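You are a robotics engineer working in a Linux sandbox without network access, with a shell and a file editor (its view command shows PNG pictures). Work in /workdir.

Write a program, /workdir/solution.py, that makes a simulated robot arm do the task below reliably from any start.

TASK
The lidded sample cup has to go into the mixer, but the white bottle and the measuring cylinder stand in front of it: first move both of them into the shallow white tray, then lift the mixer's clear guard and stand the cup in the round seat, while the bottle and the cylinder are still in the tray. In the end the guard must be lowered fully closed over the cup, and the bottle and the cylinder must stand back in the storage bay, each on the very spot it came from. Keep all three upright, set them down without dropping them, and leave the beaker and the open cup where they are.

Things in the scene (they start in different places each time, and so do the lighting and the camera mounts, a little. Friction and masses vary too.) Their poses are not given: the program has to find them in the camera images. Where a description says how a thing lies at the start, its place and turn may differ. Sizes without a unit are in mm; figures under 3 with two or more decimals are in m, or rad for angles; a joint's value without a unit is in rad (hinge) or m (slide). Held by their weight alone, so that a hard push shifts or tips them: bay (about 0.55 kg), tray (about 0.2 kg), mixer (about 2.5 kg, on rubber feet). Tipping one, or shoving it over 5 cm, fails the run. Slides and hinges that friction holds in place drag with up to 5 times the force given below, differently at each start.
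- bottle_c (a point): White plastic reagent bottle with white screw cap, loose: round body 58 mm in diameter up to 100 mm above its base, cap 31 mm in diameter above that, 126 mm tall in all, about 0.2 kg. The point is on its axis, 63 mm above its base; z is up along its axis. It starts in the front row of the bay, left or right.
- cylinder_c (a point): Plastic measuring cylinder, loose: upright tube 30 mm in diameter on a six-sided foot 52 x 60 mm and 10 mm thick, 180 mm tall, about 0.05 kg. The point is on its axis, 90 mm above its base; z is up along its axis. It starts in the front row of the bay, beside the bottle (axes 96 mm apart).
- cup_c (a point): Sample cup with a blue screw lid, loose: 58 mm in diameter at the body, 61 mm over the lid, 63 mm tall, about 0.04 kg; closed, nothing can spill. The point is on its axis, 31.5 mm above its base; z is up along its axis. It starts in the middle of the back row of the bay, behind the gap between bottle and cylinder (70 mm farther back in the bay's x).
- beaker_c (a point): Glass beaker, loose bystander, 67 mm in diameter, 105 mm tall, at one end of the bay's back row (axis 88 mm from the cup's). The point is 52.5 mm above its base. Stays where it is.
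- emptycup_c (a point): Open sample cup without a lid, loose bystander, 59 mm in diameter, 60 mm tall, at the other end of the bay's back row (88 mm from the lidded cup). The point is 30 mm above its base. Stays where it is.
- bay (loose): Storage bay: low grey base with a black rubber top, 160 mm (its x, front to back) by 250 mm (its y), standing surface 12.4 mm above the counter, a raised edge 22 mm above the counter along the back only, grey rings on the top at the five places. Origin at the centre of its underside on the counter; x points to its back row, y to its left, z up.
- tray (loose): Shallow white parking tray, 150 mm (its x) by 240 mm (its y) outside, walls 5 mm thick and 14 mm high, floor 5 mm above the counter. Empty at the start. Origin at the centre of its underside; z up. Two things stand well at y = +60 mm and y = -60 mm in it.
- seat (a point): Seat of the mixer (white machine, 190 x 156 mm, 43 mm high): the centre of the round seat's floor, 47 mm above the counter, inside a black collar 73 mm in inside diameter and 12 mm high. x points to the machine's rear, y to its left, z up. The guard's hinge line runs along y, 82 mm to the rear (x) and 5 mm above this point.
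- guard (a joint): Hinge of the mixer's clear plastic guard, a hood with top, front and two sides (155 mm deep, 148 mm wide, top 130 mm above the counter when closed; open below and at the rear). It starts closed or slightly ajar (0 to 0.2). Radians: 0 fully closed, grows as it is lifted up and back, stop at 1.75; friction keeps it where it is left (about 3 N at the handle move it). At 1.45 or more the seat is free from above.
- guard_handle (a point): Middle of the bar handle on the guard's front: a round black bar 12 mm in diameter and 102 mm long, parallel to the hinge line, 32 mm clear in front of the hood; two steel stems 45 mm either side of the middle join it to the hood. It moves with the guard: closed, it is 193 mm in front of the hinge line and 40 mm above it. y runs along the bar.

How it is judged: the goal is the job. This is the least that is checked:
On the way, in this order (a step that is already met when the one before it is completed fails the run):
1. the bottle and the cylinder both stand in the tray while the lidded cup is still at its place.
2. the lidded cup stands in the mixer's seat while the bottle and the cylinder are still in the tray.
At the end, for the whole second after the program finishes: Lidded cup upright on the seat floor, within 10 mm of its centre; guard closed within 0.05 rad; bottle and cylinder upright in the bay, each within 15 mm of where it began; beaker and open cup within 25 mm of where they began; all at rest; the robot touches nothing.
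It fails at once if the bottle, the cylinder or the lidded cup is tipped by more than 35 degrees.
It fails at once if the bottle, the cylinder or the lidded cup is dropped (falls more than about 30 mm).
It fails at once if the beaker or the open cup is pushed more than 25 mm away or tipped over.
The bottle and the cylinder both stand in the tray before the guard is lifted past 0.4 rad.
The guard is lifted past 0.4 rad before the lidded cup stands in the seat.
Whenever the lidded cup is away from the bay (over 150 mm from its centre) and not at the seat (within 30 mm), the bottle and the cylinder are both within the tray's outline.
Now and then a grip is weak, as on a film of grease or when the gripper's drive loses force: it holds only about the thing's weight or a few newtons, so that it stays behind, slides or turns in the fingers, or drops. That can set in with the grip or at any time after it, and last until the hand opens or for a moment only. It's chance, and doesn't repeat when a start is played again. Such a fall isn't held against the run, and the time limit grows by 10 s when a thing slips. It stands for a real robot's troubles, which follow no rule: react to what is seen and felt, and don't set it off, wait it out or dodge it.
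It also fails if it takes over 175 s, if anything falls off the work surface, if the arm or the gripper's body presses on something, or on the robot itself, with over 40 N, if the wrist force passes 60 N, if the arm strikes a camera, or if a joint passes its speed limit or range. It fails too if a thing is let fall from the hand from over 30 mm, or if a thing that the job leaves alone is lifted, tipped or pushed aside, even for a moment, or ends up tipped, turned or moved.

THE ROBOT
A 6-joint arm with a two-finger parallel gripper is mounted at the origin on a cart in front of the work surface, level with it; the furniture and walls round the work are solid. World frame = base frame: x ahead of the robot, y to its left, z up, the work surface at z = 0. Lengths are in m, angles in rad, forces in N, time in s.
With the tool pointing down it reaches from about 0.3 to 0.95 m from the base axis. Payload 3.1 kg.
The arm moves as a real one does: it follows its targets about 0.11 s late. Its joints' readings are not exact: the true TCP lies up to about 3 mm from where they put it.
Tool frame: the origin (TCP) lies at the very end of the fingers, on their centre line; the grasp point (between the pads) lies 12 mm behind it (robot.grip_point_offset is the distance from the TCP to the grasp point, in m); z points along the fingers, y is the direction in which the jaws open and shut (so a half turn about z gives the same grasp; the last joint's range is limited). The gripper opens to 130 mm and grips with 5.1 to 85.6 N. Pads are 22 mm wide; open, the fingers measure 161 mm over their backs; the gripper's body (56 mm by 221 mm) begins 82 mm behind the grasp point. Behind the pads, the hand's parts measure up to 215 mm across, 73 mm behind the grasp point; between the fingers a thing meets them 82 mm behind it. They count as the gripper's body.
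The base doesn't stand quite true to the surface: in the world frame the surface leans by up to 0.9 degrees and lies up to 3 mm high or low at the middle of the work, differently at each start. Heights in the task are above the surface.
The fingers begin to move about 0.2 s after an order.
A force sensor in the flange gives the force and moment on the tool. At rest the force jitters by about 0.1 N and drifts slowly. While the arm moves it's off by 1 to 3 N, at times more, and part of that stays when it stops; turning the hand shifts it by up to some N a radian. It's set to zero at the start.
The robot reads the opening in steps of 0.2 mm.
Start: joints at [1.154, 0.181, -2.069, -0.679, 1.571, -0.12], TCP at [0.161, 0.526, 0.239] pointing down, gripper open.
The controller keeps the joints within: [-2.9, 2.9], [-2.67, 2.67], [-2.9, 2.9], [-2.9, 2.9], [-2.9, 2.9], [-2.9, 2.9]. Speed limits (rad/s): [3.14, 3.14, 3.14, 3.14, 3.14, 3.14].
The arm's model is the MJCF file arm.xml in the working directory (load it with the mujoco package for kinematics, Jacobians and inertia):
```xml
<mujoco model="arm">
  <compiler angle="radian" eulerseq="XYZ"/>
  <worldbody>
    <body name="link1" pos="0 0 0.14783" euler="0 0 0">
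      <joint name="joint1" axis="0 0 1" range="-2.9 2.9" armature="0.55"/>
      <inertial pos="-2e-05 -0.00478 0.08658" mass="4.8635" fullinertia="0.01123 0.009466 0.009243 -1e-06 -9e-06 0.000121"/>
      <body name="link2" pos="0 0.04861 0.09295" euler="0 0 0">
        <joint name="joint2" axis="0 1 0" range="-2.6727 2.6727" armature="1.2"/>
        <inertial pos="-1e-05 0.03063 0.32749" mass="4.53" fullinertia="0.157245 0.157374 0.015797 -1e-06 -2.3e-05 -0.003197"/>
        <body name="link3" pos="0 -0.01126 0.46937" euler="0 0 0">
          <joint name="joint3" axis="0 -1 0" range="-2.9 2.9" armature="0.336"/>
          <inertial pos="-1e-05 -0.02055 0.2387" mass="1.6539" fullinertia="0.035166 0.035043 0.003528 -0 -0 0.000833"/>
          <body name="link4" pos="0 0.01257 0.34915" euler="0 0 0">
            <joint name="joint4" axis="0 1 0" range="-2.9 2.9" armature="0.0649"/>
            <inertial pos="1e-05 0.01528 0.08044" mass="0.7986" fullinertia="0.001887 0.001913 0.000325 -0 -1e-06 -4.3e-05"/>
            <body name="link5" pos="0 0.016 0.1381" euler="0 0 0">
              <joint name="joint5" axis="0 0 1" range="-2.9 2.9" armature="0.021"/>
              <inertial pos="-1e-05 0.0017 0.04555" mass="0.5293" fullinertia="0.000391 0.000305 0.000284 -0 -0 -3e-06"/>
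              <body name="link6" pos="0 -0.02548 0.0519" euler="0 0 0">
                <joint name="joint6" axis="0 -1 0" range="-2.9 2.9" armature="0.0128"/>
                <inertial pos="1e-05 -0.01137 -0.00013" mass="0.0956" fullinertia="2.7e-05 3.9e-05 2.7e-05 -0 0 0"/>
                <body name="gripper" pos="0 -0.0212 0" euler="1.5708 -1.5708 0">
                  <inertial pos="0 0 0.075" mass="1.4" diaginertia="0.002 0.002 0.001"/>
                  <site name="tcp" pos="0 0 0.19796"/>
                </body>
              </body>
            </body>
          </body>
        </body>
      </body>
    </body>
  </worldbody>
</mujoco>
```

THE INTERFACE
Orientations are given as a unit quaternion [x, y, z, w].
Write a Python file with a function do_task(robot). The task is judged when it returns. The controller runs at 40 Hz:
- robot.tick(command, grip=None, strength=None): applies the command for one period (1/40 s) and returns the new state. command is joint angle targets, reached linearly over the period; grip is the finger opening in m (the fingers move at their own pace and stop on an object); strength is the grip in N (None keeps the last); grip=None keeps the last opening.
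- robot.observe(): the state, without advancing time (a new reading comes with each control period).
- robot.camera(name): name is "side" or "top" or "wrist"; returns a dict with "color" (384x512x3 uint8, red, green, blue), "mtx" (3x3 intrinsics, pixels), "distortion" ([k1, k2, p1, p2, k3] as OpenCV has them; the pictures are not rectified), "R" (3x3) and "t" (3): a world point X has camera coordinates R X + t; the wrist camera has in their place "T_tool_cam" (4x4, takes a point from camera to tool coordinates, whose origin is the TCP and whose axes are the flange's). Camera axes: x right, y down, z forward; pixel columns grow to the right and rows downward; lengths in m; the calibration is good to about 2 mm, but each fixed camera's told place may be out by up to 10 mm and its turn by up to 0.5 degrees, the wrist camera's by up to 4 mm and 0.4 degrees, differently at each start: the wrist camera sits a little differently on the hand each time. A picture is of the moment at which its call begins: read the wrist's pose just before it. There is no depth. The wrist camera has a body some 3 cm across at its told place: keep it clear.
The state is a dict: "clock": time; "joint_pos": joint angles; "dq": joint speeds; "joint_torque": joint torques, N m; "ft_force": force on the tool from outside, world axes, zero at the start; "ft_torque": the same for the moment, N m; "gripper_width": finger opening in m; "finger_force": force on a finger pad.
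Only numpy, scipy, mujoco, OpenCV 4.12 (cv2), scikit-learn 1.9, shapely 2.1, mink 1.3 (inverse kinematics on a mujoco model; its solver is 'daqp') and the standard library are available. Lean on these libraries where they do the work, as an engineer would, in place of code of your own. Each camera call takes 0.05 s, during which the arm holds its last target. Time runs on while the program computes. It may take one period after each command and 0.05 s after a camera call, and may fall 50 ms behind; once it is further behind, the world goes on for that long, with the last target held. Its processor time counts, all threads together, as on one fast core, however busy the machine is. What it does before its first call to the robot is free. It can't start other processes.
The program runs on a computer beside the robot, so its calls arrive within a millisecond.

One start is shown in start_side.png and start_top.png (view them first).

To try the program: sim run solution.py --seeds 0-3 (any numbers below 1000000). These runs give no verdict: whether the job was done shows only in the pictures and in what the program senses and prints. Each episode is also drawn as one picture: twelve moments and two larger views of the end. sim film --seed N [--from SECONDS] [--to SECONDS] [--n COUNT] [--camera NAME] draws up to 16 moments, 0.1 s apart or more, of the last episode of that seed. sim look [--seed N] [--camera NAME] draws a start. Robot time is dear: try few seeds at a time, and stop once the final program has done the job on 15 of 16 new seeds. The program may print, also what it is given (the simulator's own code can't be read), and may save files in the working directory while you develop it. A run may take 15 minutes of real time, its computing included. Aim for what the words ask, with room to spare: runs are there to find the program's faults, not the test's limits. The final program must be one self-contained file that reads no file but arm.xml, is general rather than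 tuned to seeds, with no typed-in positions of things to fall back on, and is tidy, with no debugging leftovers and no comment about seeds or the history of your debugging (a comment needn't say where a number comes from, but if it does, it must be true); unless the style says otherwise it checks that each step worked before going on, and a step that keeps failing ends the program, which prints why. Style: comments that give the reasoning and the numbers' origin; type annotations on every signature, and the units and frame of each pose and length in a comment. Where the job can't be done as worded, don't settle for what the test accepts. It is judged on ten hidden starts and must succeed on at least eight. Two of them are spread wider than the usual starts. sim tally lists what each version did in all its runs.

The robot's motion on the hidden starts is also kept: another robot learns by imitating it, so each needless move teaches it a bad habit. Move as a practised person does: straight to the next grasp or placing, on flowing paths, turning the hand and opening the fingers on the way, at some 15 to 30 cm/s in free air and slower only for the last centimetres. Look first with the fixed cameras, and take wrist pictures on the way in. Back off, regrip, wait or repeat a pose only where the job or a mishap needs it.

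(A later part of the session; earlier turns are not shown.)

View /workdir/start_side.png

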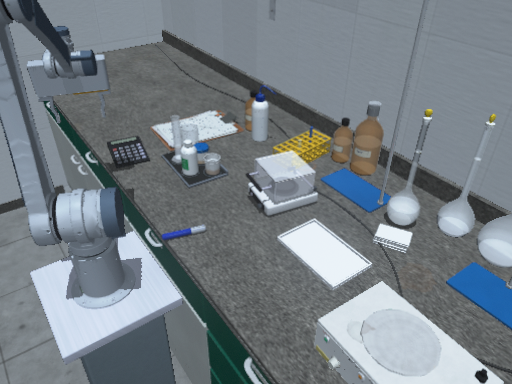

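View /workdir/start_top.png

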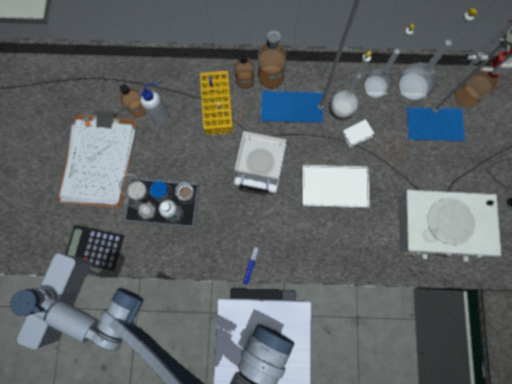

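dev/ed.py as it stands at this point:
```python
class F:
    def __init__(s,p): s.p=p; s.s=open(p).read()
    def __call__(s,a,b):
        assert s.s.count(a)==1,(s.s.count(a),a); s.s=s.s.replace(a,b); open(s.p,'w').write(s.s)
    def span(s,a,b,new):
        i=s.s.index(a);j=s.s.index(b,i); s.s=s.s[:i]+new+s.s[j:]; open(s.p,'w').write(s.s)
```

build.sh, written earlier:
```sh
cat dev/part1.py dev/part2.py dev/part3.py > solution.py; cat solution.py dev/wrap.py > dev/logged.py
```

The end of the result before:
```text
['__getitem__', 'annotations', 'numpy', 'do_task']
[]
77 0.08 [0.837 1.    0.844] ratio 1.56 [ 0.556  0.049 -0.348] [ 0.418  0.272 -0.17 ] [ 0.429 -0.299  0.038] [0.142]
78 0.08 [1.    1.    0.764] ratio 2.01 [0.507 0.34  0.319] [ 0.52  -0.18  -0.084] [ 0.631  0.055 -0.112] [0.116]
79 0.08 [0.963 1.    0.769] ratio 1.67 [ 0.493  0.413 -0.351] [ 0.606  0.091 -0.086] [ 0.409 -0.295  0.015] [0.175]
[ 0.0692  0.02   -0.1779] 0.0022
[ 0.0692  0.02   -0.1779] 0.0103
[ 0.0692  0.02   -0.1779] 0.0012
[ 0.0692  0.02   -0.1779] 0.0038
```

```bash
cd /workdir && python - <<'E'
import sys; sys.path.insert(0,'dev'); from ed import F
F('dev/part1.py')("# half an exposure, as pictures on the move show it, s","# a first guess at half an exposure, s")
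F('dev/part3.py')("Leaning keeps the gripper's body off the hood","Leaning keeps the hand farther from the hood")
E
sh dev/build.sh; md5sum solution.py; sim run solution.py --seeds 100-103
```

```text
96aca0733e52ac2af987393dc7b4c0f9  solution.py
seed 100: ran (48.96 s, 0.08 s of it while the program computed)
  peaks (forces smoothed over 0.04 s; joint_speed as a share of its limit): {'wrist_N': 21.85, 'joint_speed': 0.49}
  printed:
    done
seed 101: ran (50.53 s, 0.07 s of it while the program computed)
  peaks (forces smoothed over 0.04 s; joint_speed as a share of its limit): {'wrist_N': 17.53, 'joint_speed': 0.46}
  printed:
    done
seed 102: ran (50.2 s, 0.07 s of it while the program computed)
  peaks (forces smoothed over 0.04 s; joint_speed as a share of its limit): {'wrist_N': 16.72, 'joint_speed': 0.47}
  printed:
    done
seed 103: ran (47.02 s, 0.09 s of it while the program computed)
  peaks (forces smoothed over 0.04 s; joint_speed as a share of its limit): {'wrist_N': 17.35, 'joint_speed': 0.48}
  printed:
    done
seed 100 drawn, picture: /workdir/pics/film_25_100.png
seed 101 drawn, picture: /workdir/pics/film_25_101.png
seed 102 drawn, picture: /workdir/pics/film_25_102.png
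seed 103 drawn, picture: /workdir/pics/film_25_103.png
4 run
```

View /workdir/pics/film_25_100.png

View /workdir/pics/film_25_101.png

View /workdir/pics/film_25_102.png

View /workdir/pics/film_25_103.png

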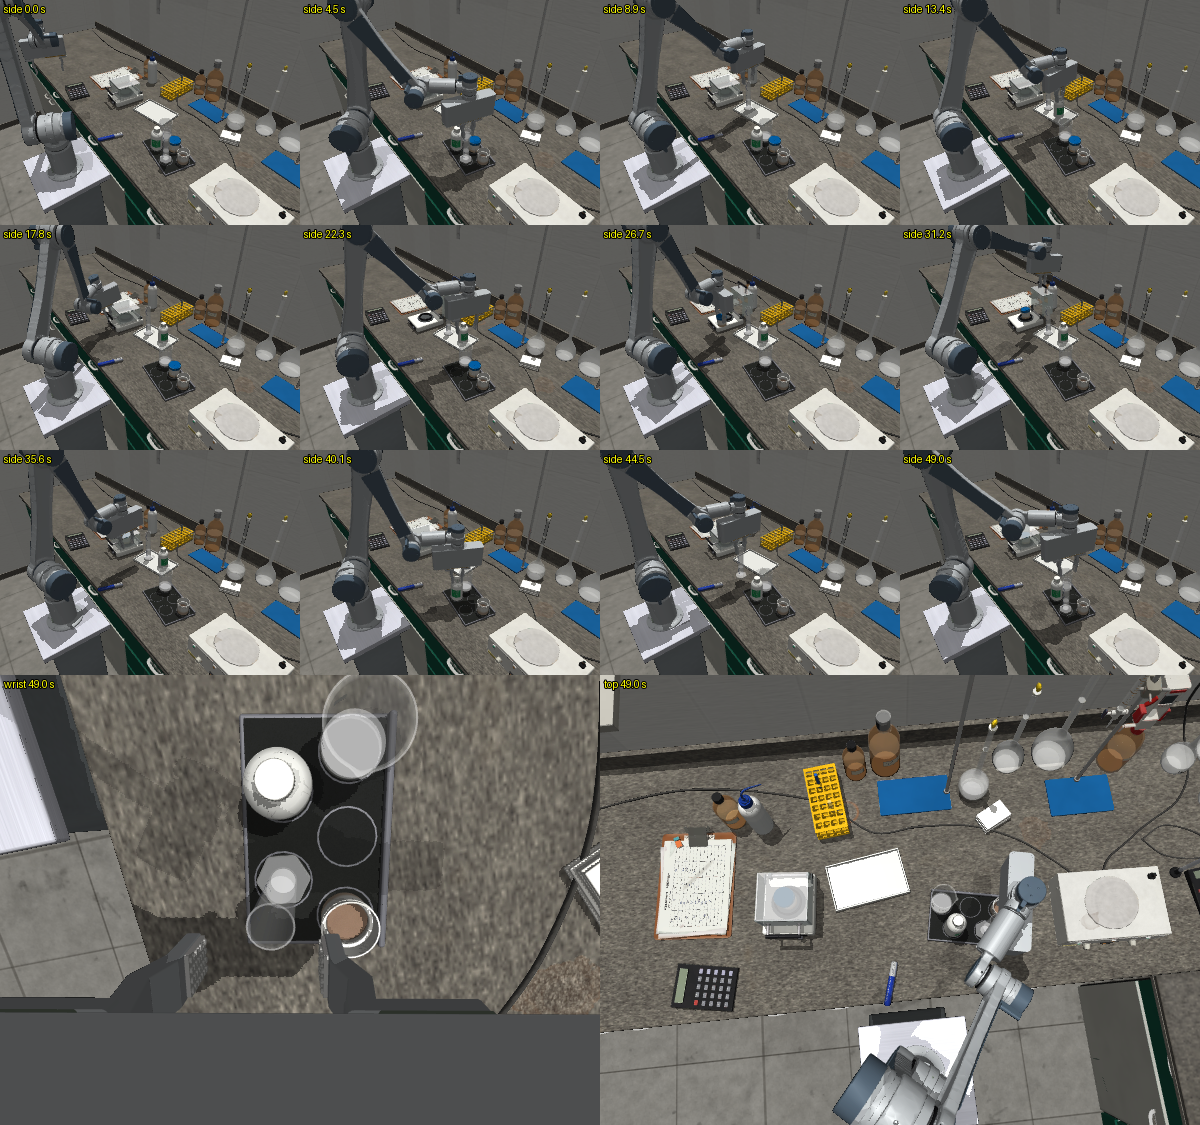

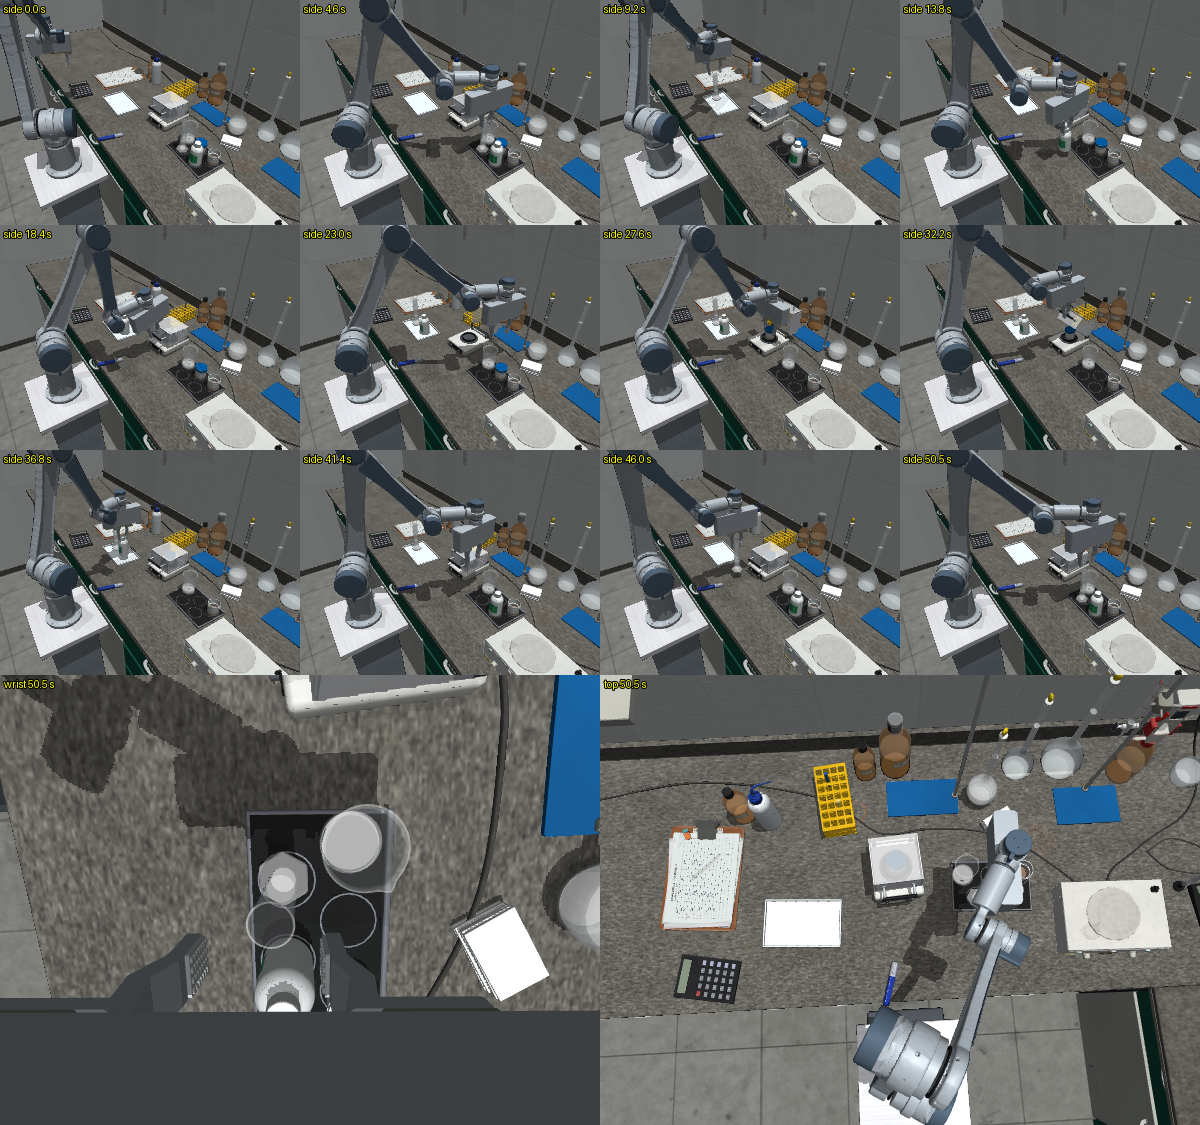

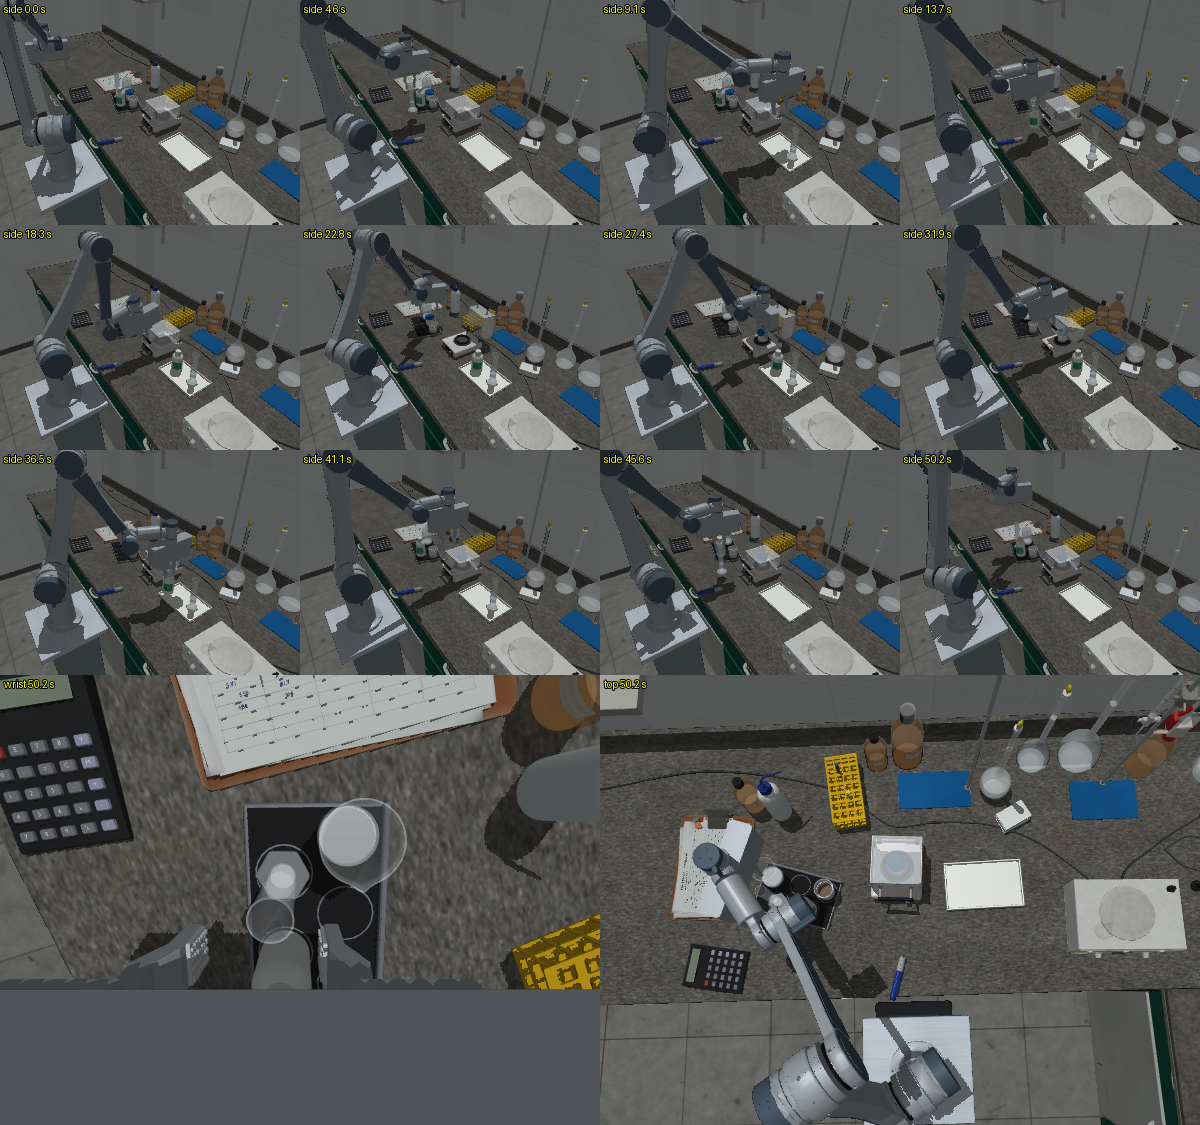

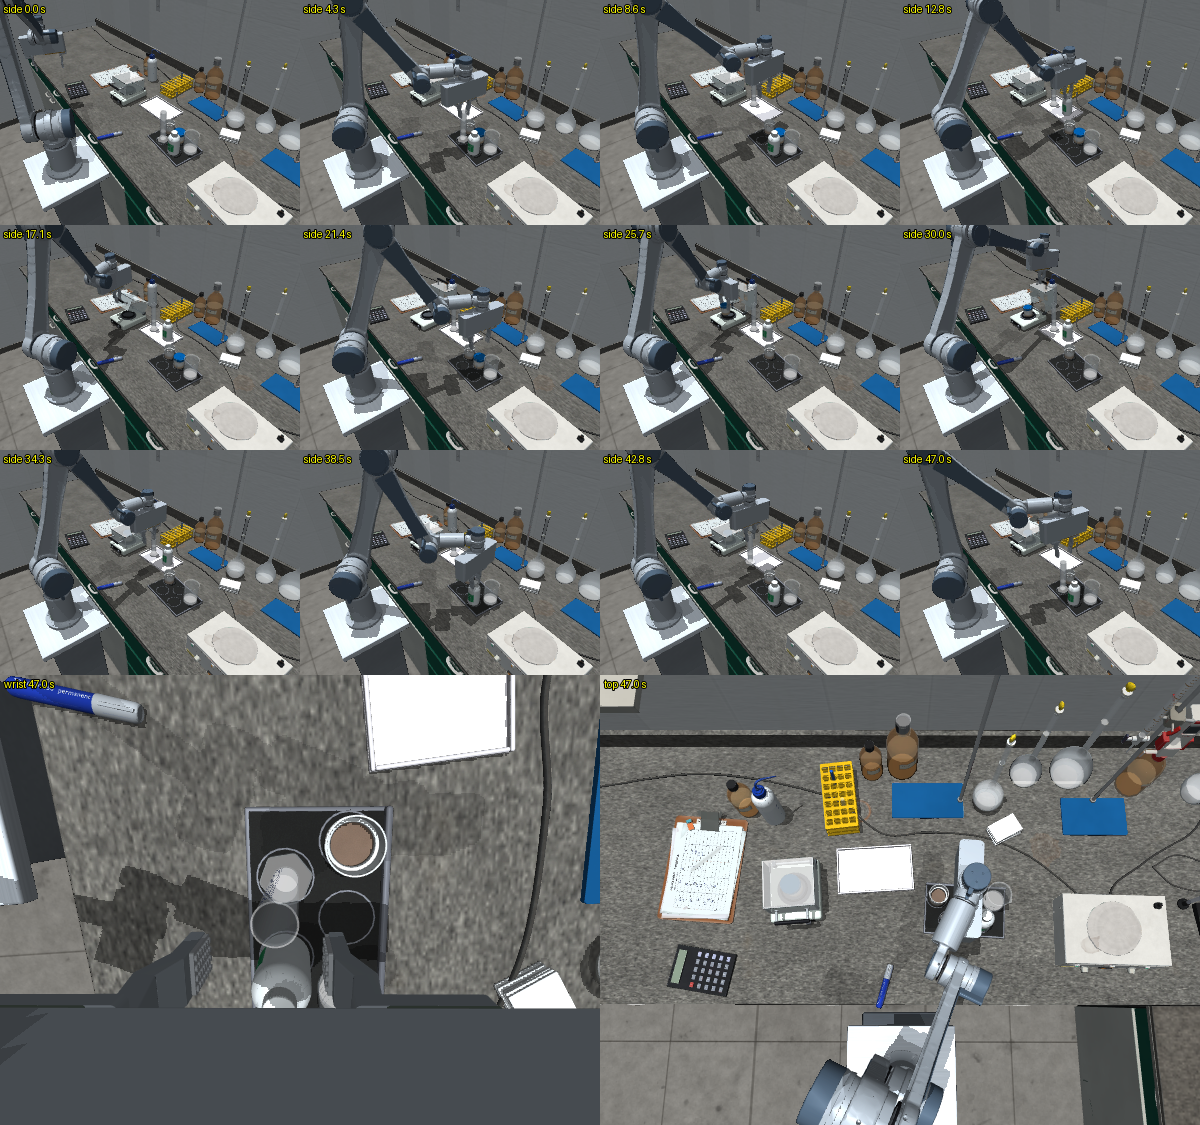

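```bash
cd /workdir && sim run solution.py --seeds 104-107
```

```text
seed 104: ran (45.73 s, 0.07 s of it while the program computed)
  peaks (forces smoothed over 0.04 s; joint_speed as a share of its limit): {'wrist_N': 18.02, 'joint_speed': 0.49}
  printed:
    done
seed 105: ran (48.77 s, 0.07 s of it while the program computed)
  peaks (forces smoothed over 0.04 s; joint_speed as a share of its limit): {'wrist_N': 21.51, 'joint_speed': 0.51}
  printed:
    done
seed 106: ran (49.2 s, 0.07 s of it while the program computed)
  peaks (forces smoothed over 0.04 s; joint_speed as a share of its limit): {'wrist_N': 18.69, 'joint_speed': 0.49}
  printed:
    done
seed 107: ran (51.85 s, 0.07 s of it while the program computed)
  peaks (forces smoothed over 0.04 s; joint_speed as a share of its limit): {'wrist_N': 16.11, 'joint_speed': 0.53}
  printed:
    done
seed 104 drawn, picture: /workdir/pics/film_29_104.png
seed 105 drawn, picture: /workdir/pics/film_29_105.png
seed 106 drawn, picture: /workdir/pics/film_29_106.png
seed 107 drawn, picture: /workdir/pics/film_29_107.png
4 run
```

View /workdir/pics/film_29_104.png

View /workdir/pics/film_29_105.png

View /workdir/pics/film_29_106.png

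View /workdir/pics/film_29_107.png

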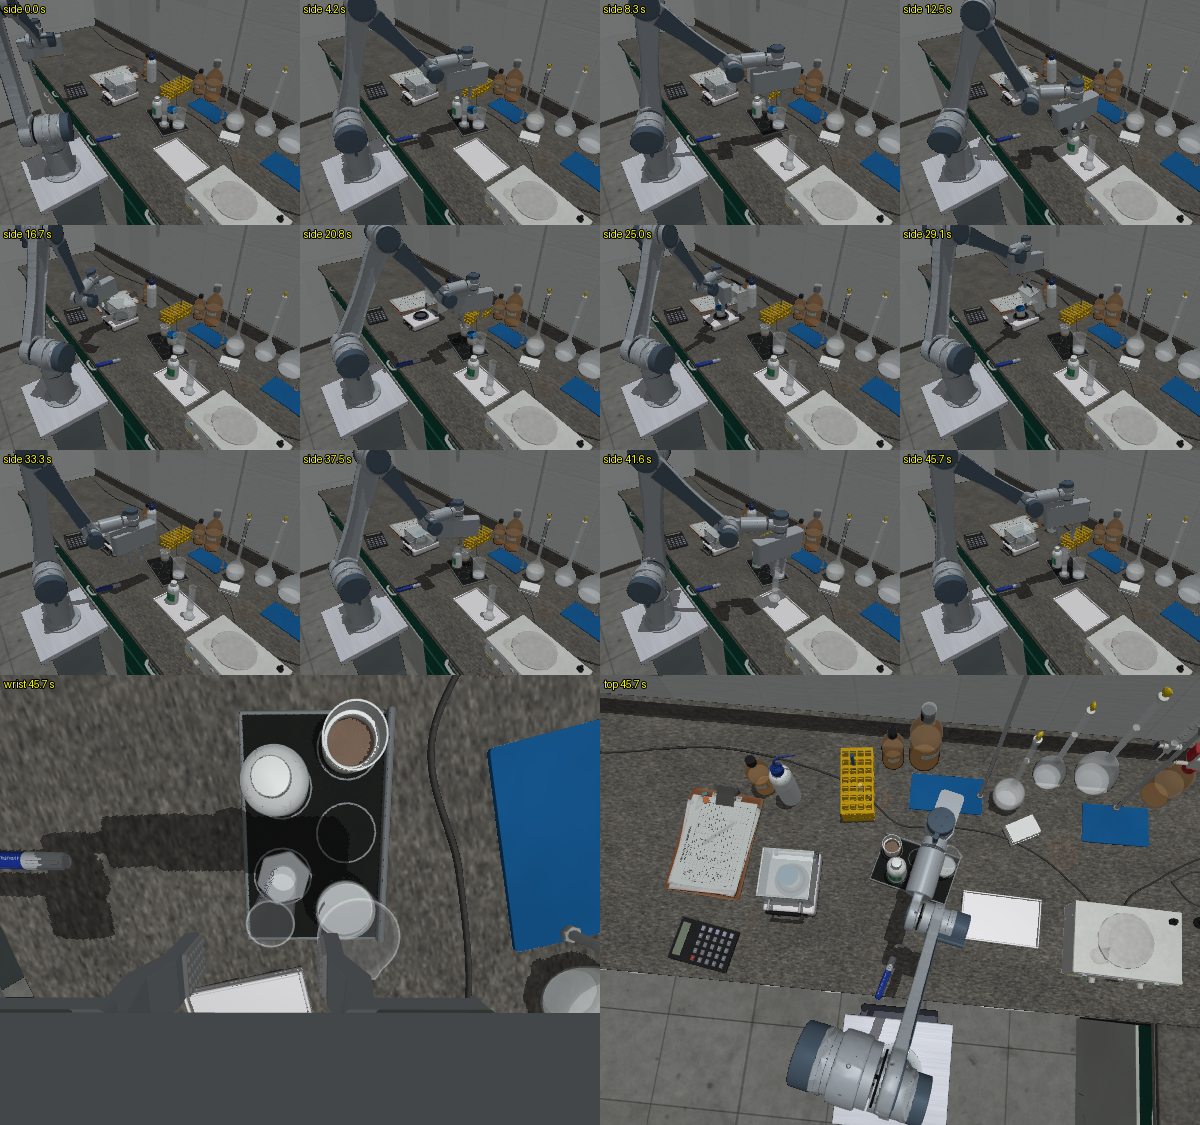

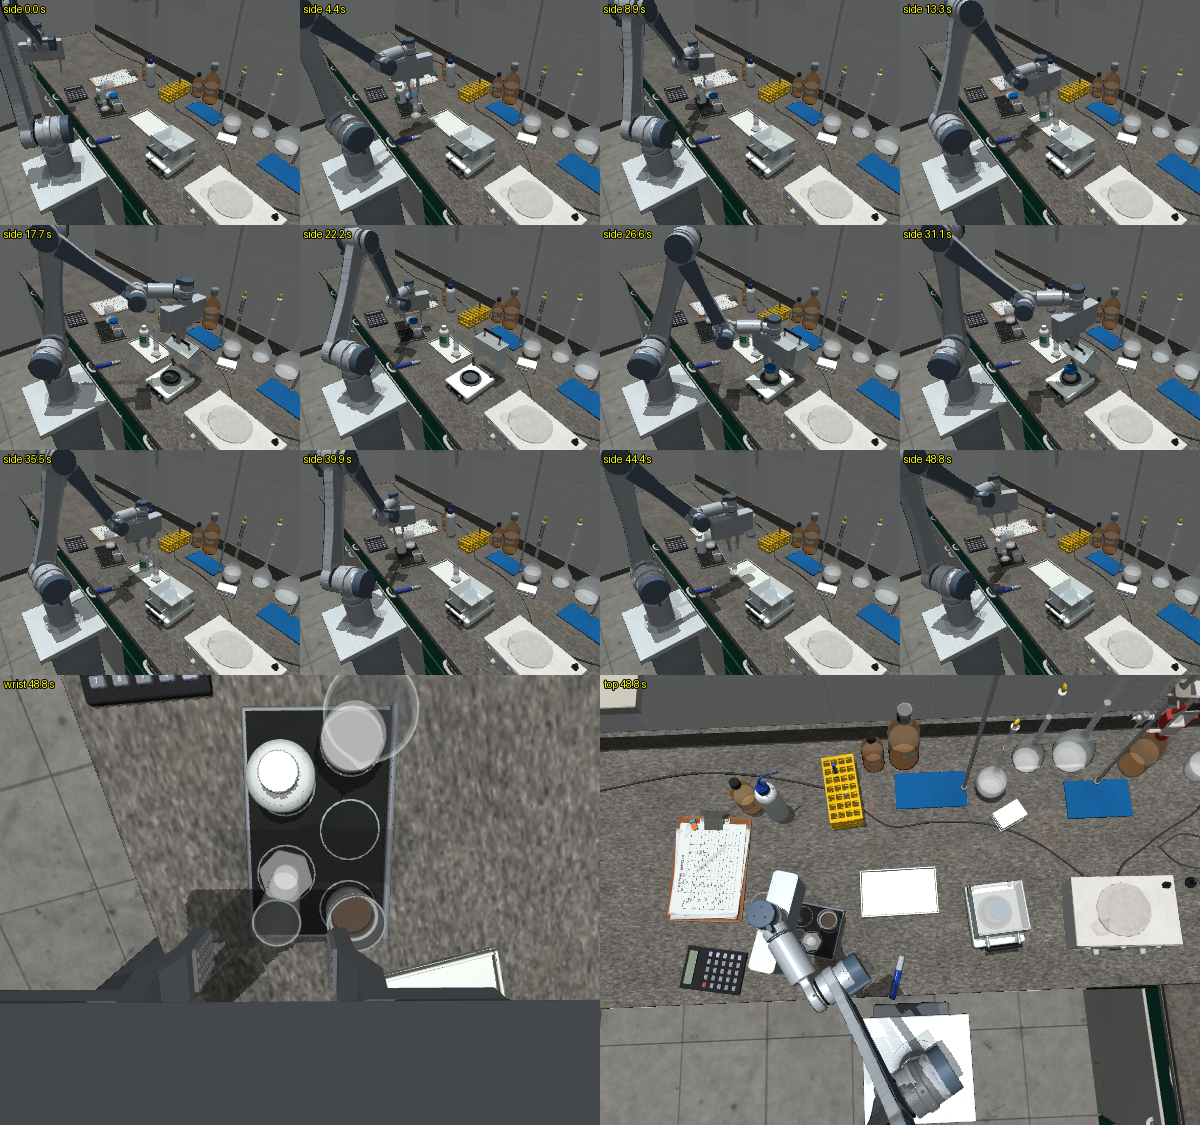

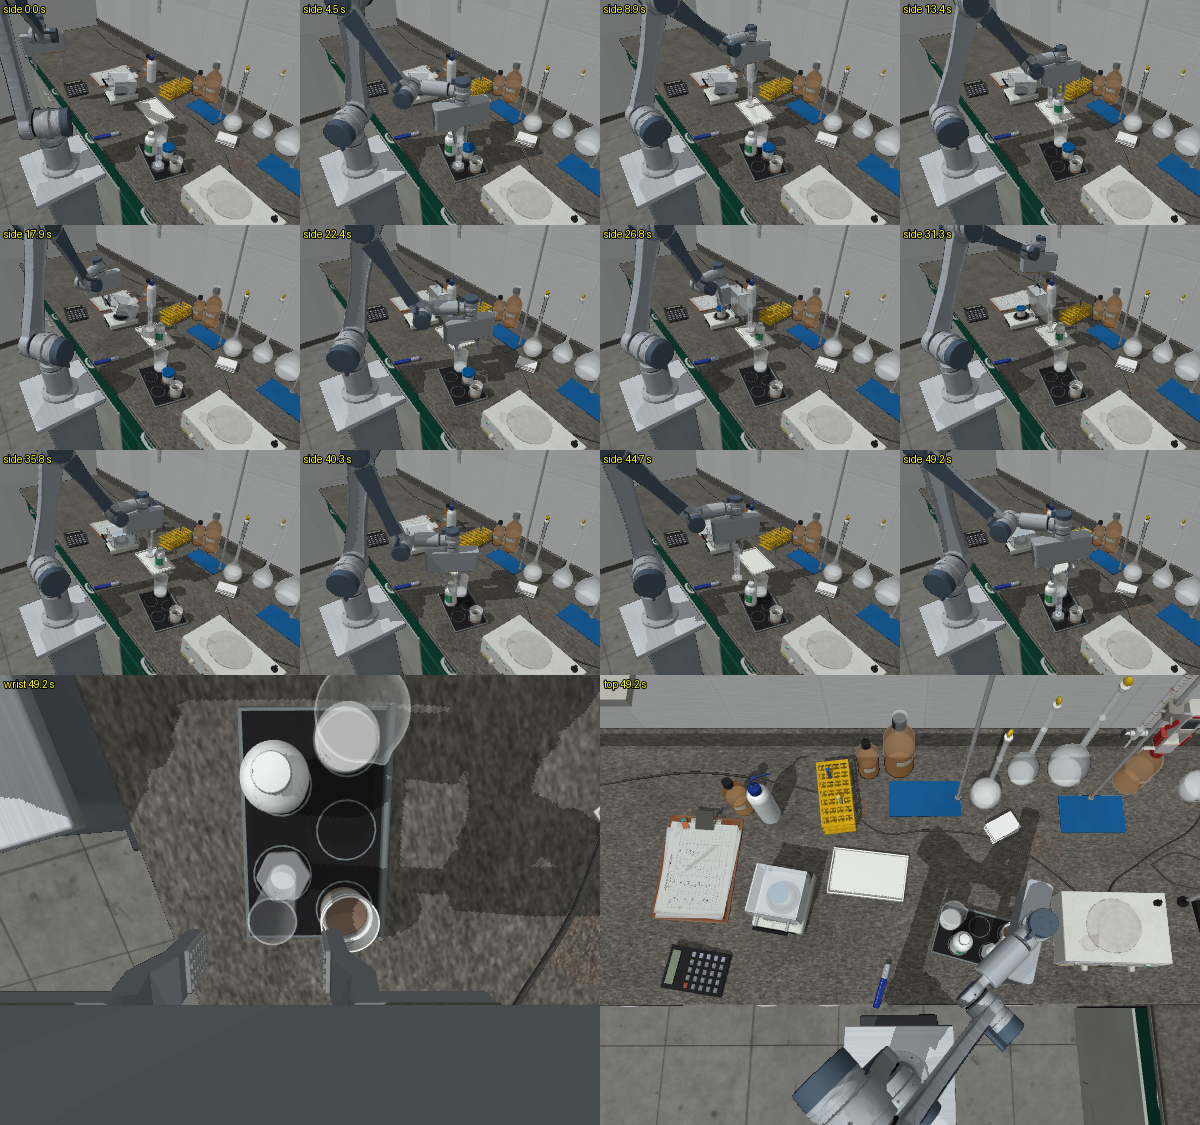

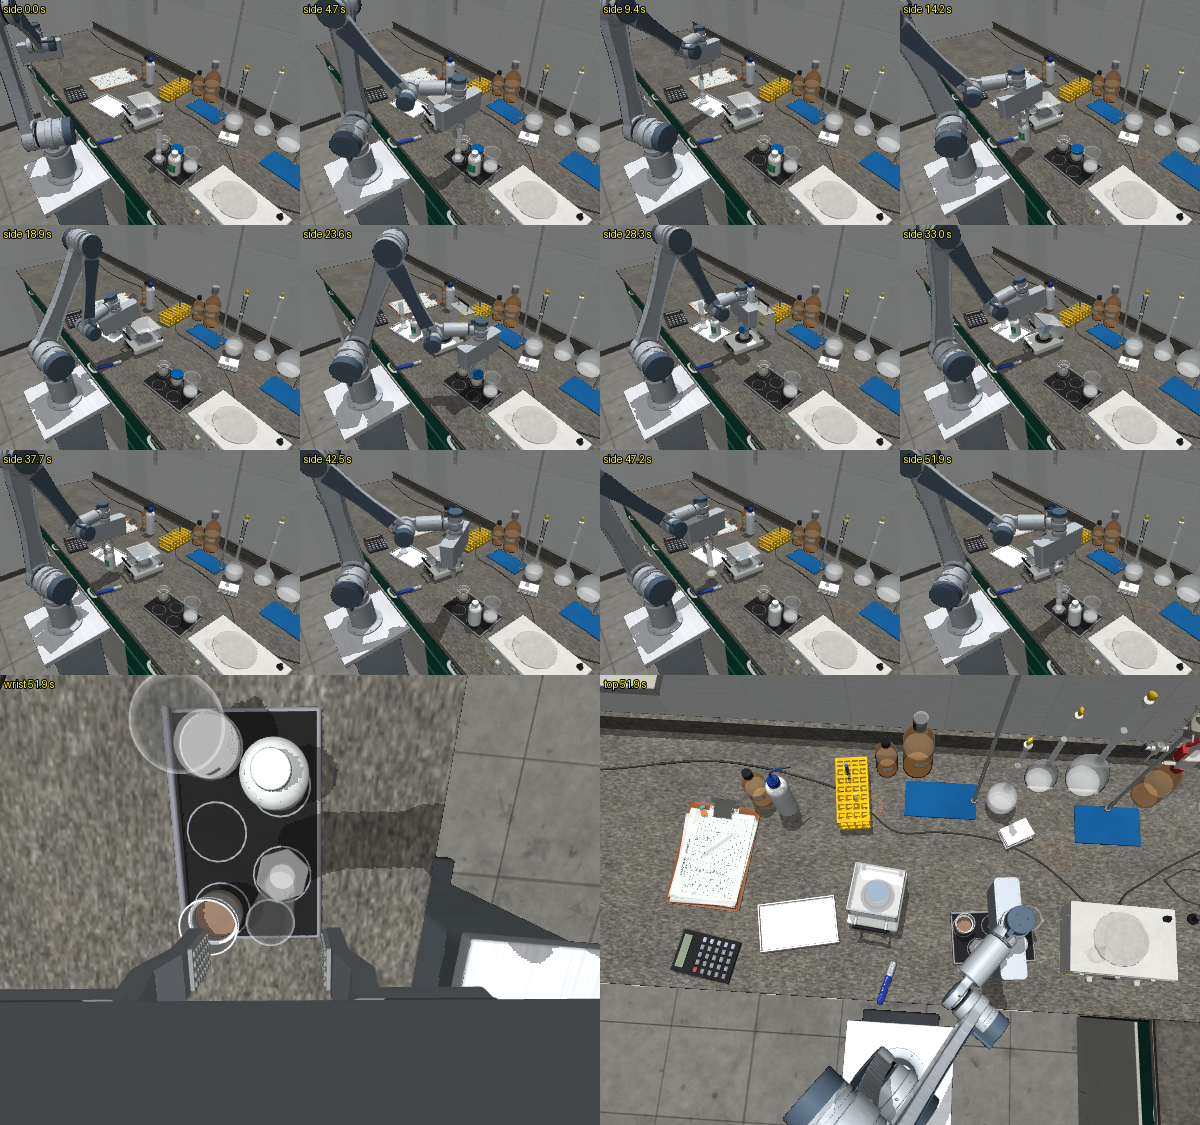

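```bash
cd /workdir && sim run solution.py --seeds 108-111
```

```text
seed 108: ran (52.49 s, 0.07 s of it while the program computed)
  peaks (forces smoothed over 0.04 s; joint_speed as a share of its limit): {'wrist_N': 18.76, 'joint_speed': 0.47}
  printed:
    the hand has bumped into something
    done
seed 109: ran (47.93 s, 0.08 s of it while the program computed)
  peaks (forces smoothed over 0.04 s; joint_speed as a share of its limit): {'wrist_N': 19.64, 'joint_speed': 0.44}
  printed:
    done
seed 110: ran (49.14 s, 0.07 s of it while the program computed)
  peaks (forces smoothed over 0.04 s; joint_speed as a share of its limit): {'wrist_N': 18.19, 'joint_speed': 0.51}
  printed:
    done
seed 111: ran (51.23 s, 0.07 s of it while the program computed)
  peaks (forces smoothed over 0.04 s; joint_speed as a share of its limit): {'wrist_N': 20.79, 'joint_speed': 0.49}
  printed:
    done
seed 108 drawn, picture: /workdir/pics/film_33_108.png
seed 109 drawn, picture: /workdir/pics/film_33_109.png
seed 110 drawn, picture: /workdir/pics/film_33_110.png
seed 111 drawn, picture: /workdir/pics/film_33_111.png
4 run
```

View /workdir/pics/film_33_108.png

View /workdir/pics/film_33_109.png

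View /workdir/pics/film_33_110.png

View /workdir/pics/film_33_111.png

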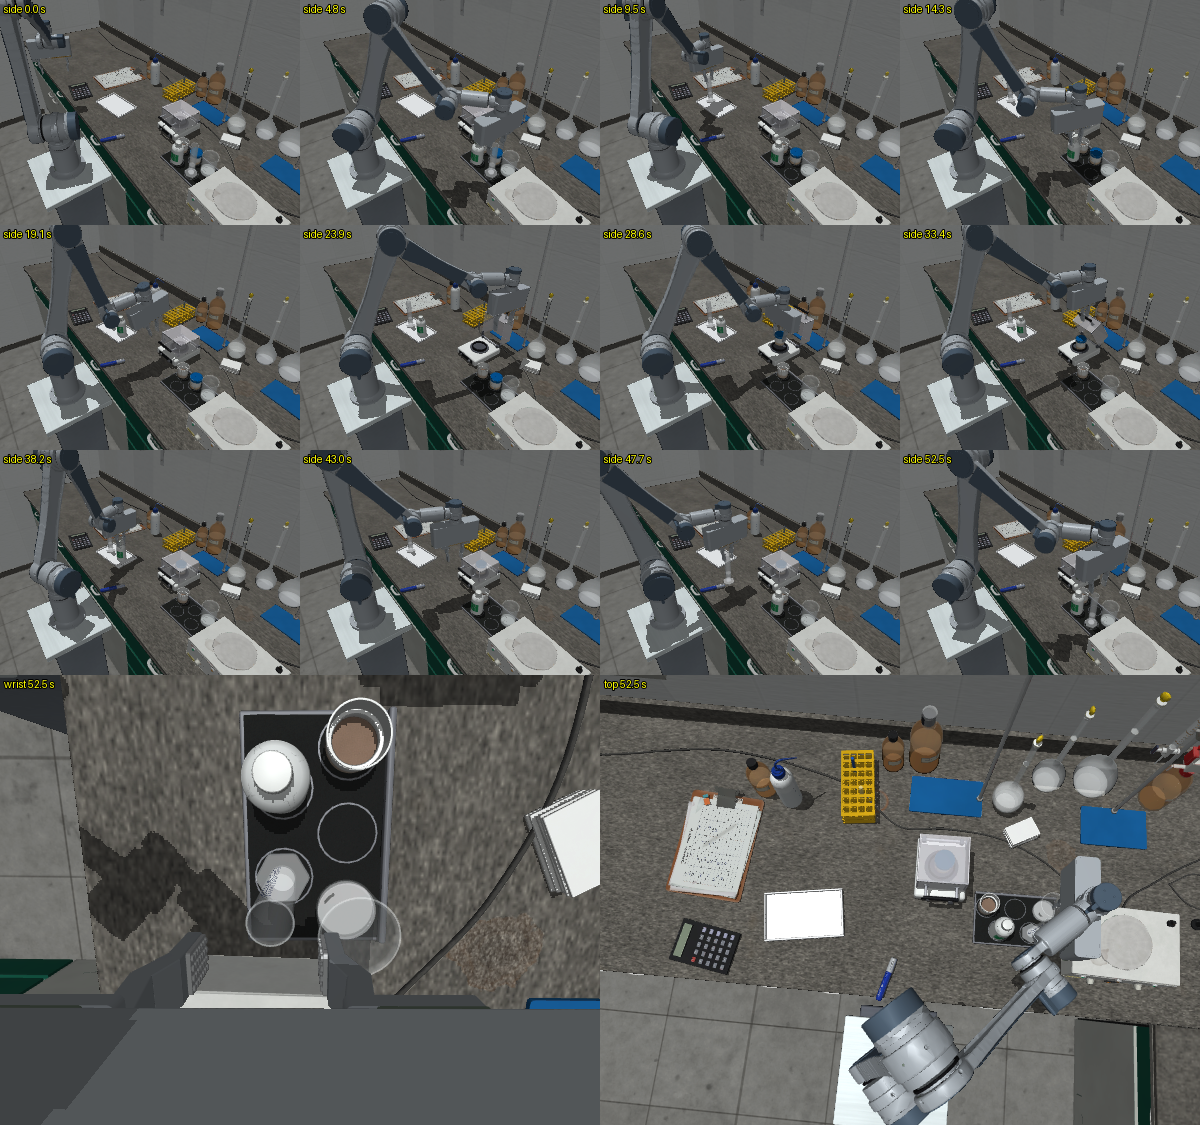

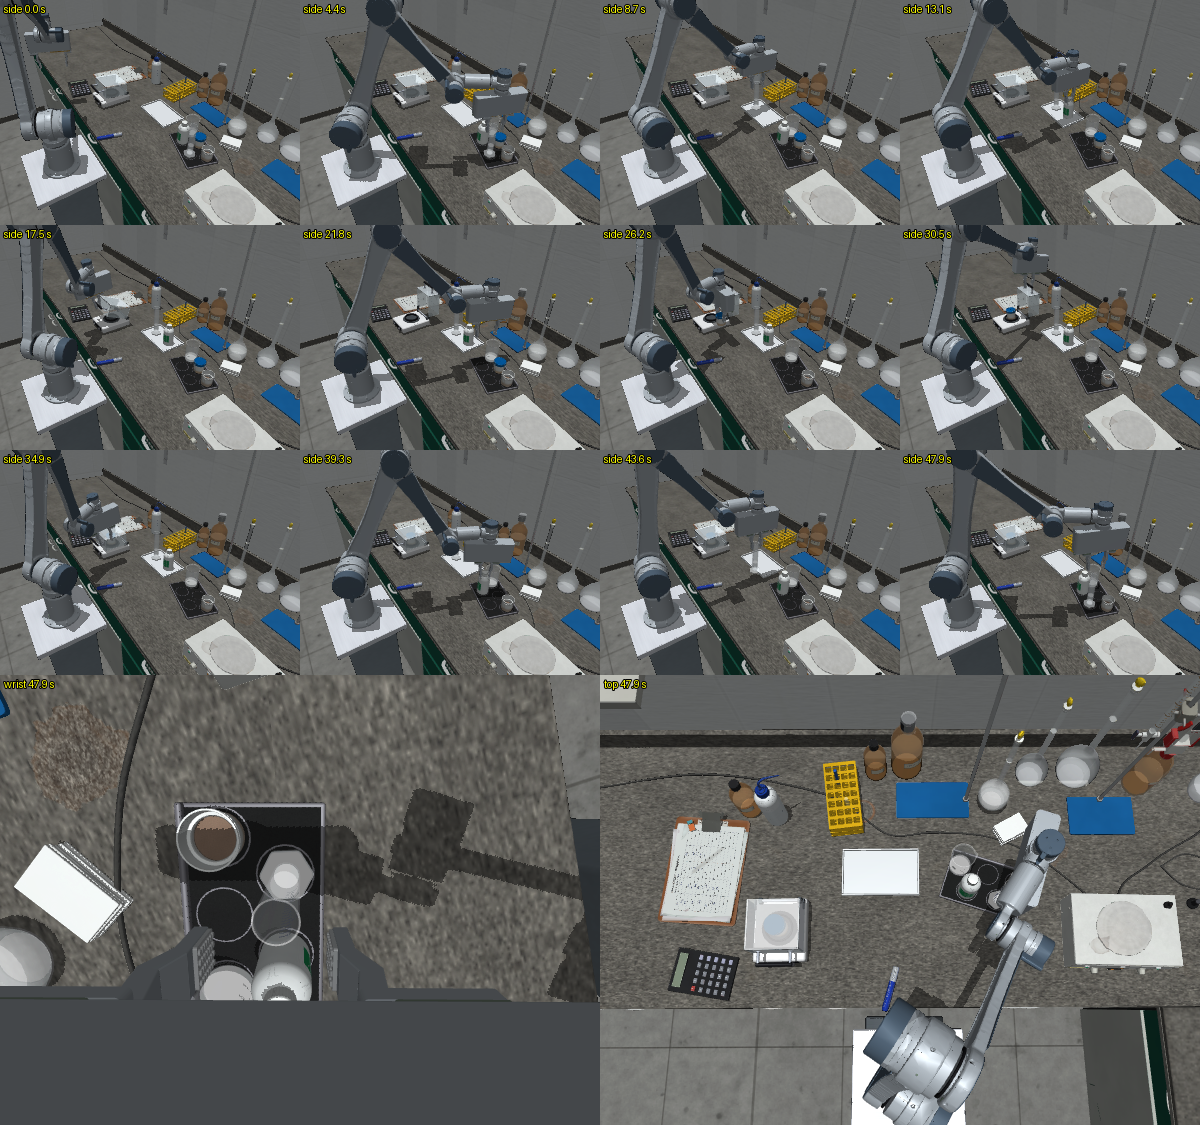

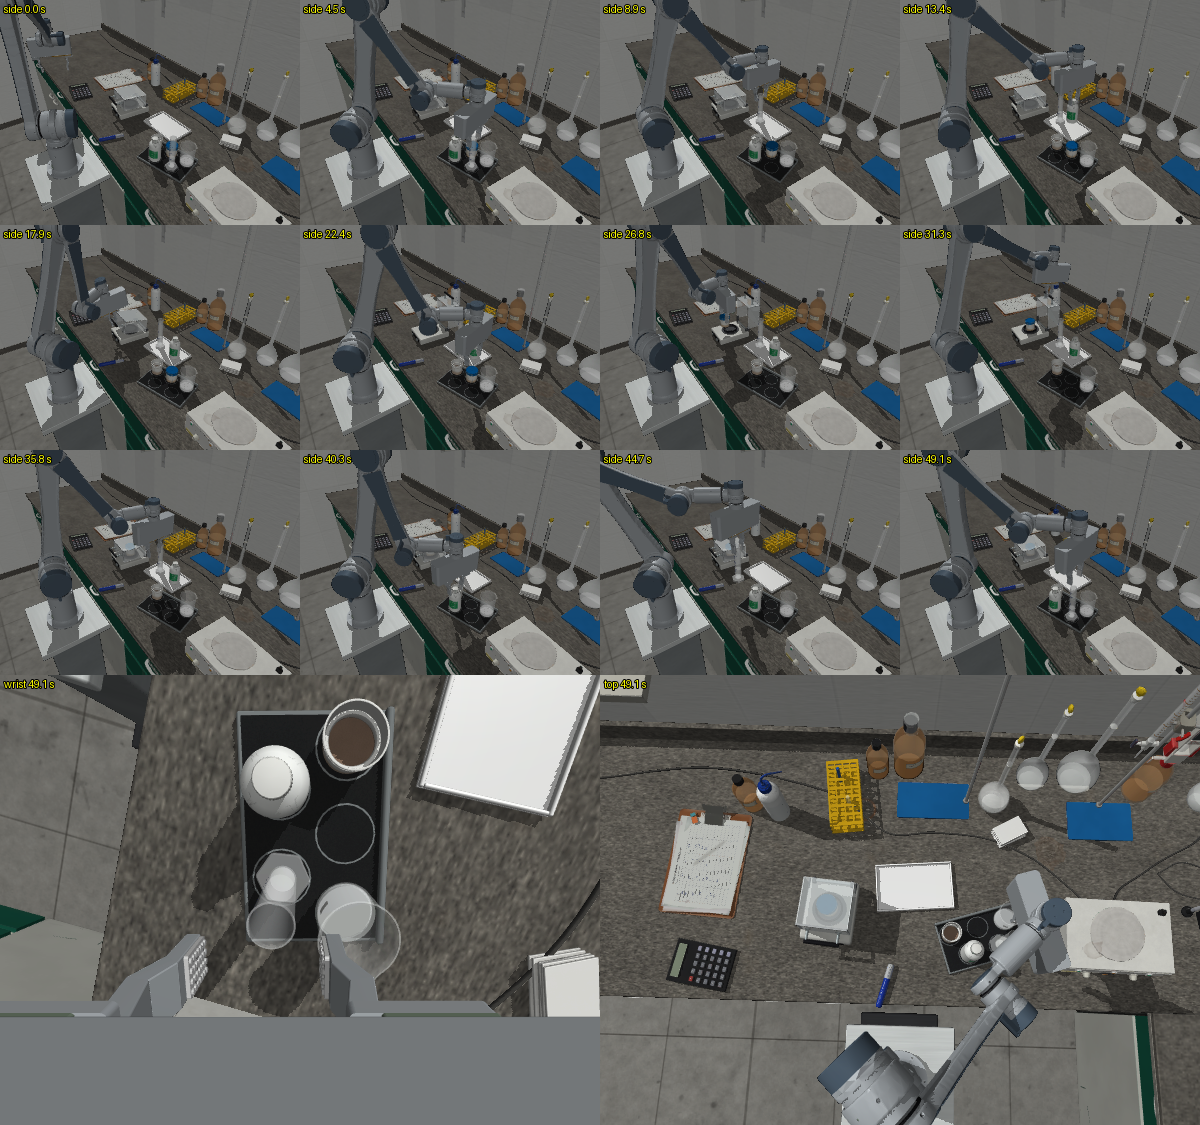

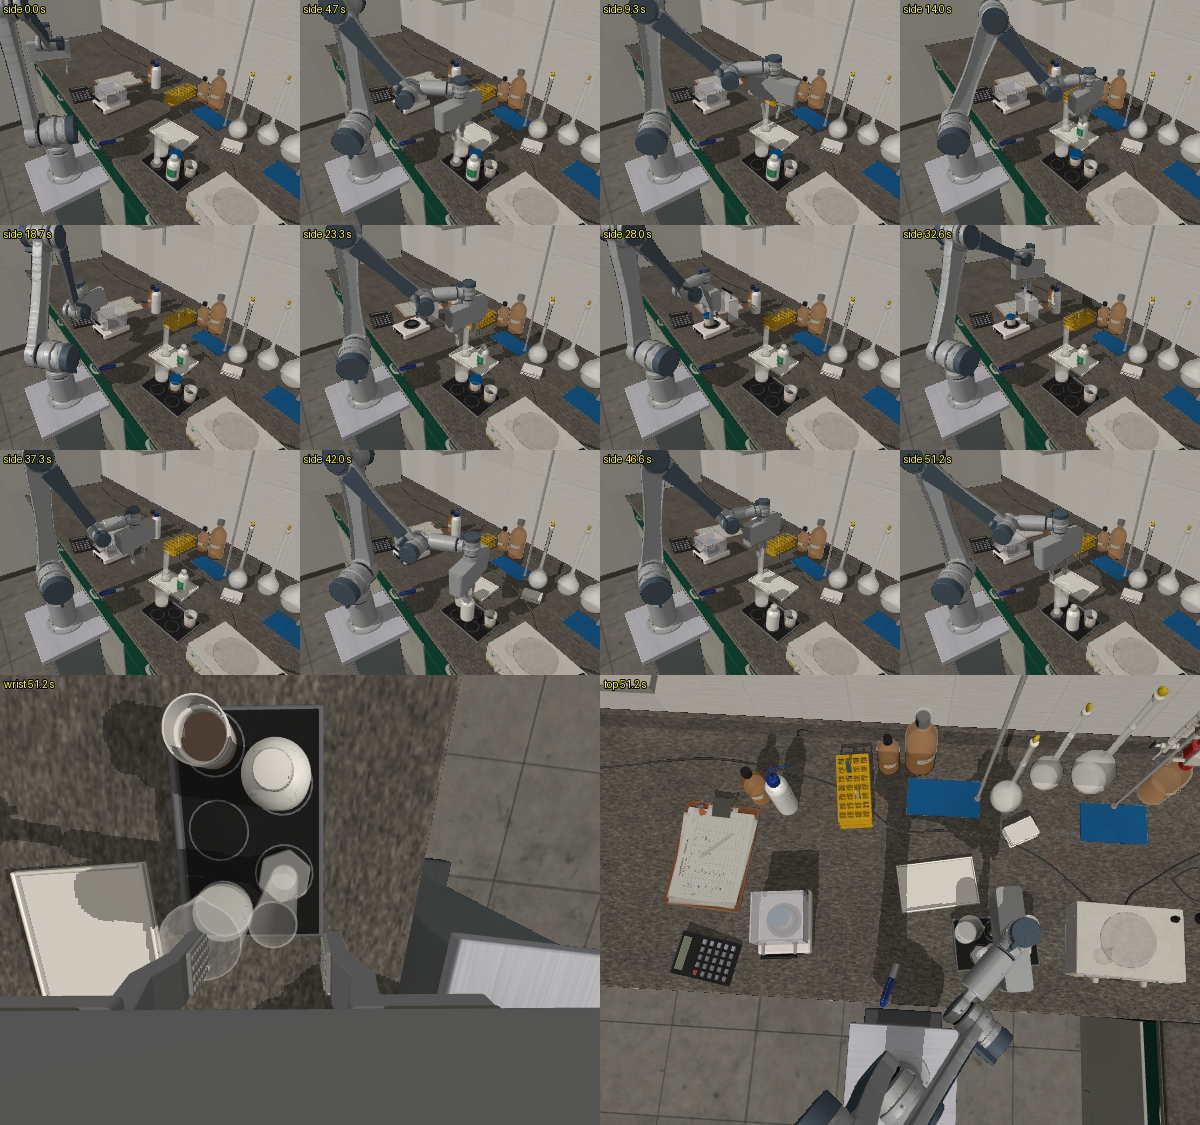

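```bash
cd /workdir && sim film --seed 111 --n 2 --camera top; for a in 0 8 16 24 32 40; do sim film --seed 108 --from $a --to $((a+8)) --n 16; done; sim film --seed 108 --from 46 --to 52.4 --n 16;  sim run dev/logged.py --seeds 108
```

```text
picture: /workdir/pics/part_1_111.png
picture: /workdir/pics/part_2_108.png
picture: /workdir/pics/part_3_108.png
picture: /workdir/pics/part_4_108.png
picture: /workdir/pics/part_5_108.png
picture: /workdir/pics/part_6_108.png
picture: /workdir/pics/part_7_108.png
picture: /workdir/pics/part_8_108.png
seed 108: ran (52.49 s, 0.07 s of it while the program computed)
  peaks (forces smoothed over 0.04 s; joint_speed as a share of its limit): {'wrist_N': 18.76, 'joint_speed': 0.47}
  printed:
    the hand has bumped into something
    done
    data/run_b6f5_16249.pkl
seed 108 drawn, picture: /workdir/pics/film_34_108.png
1 run
```

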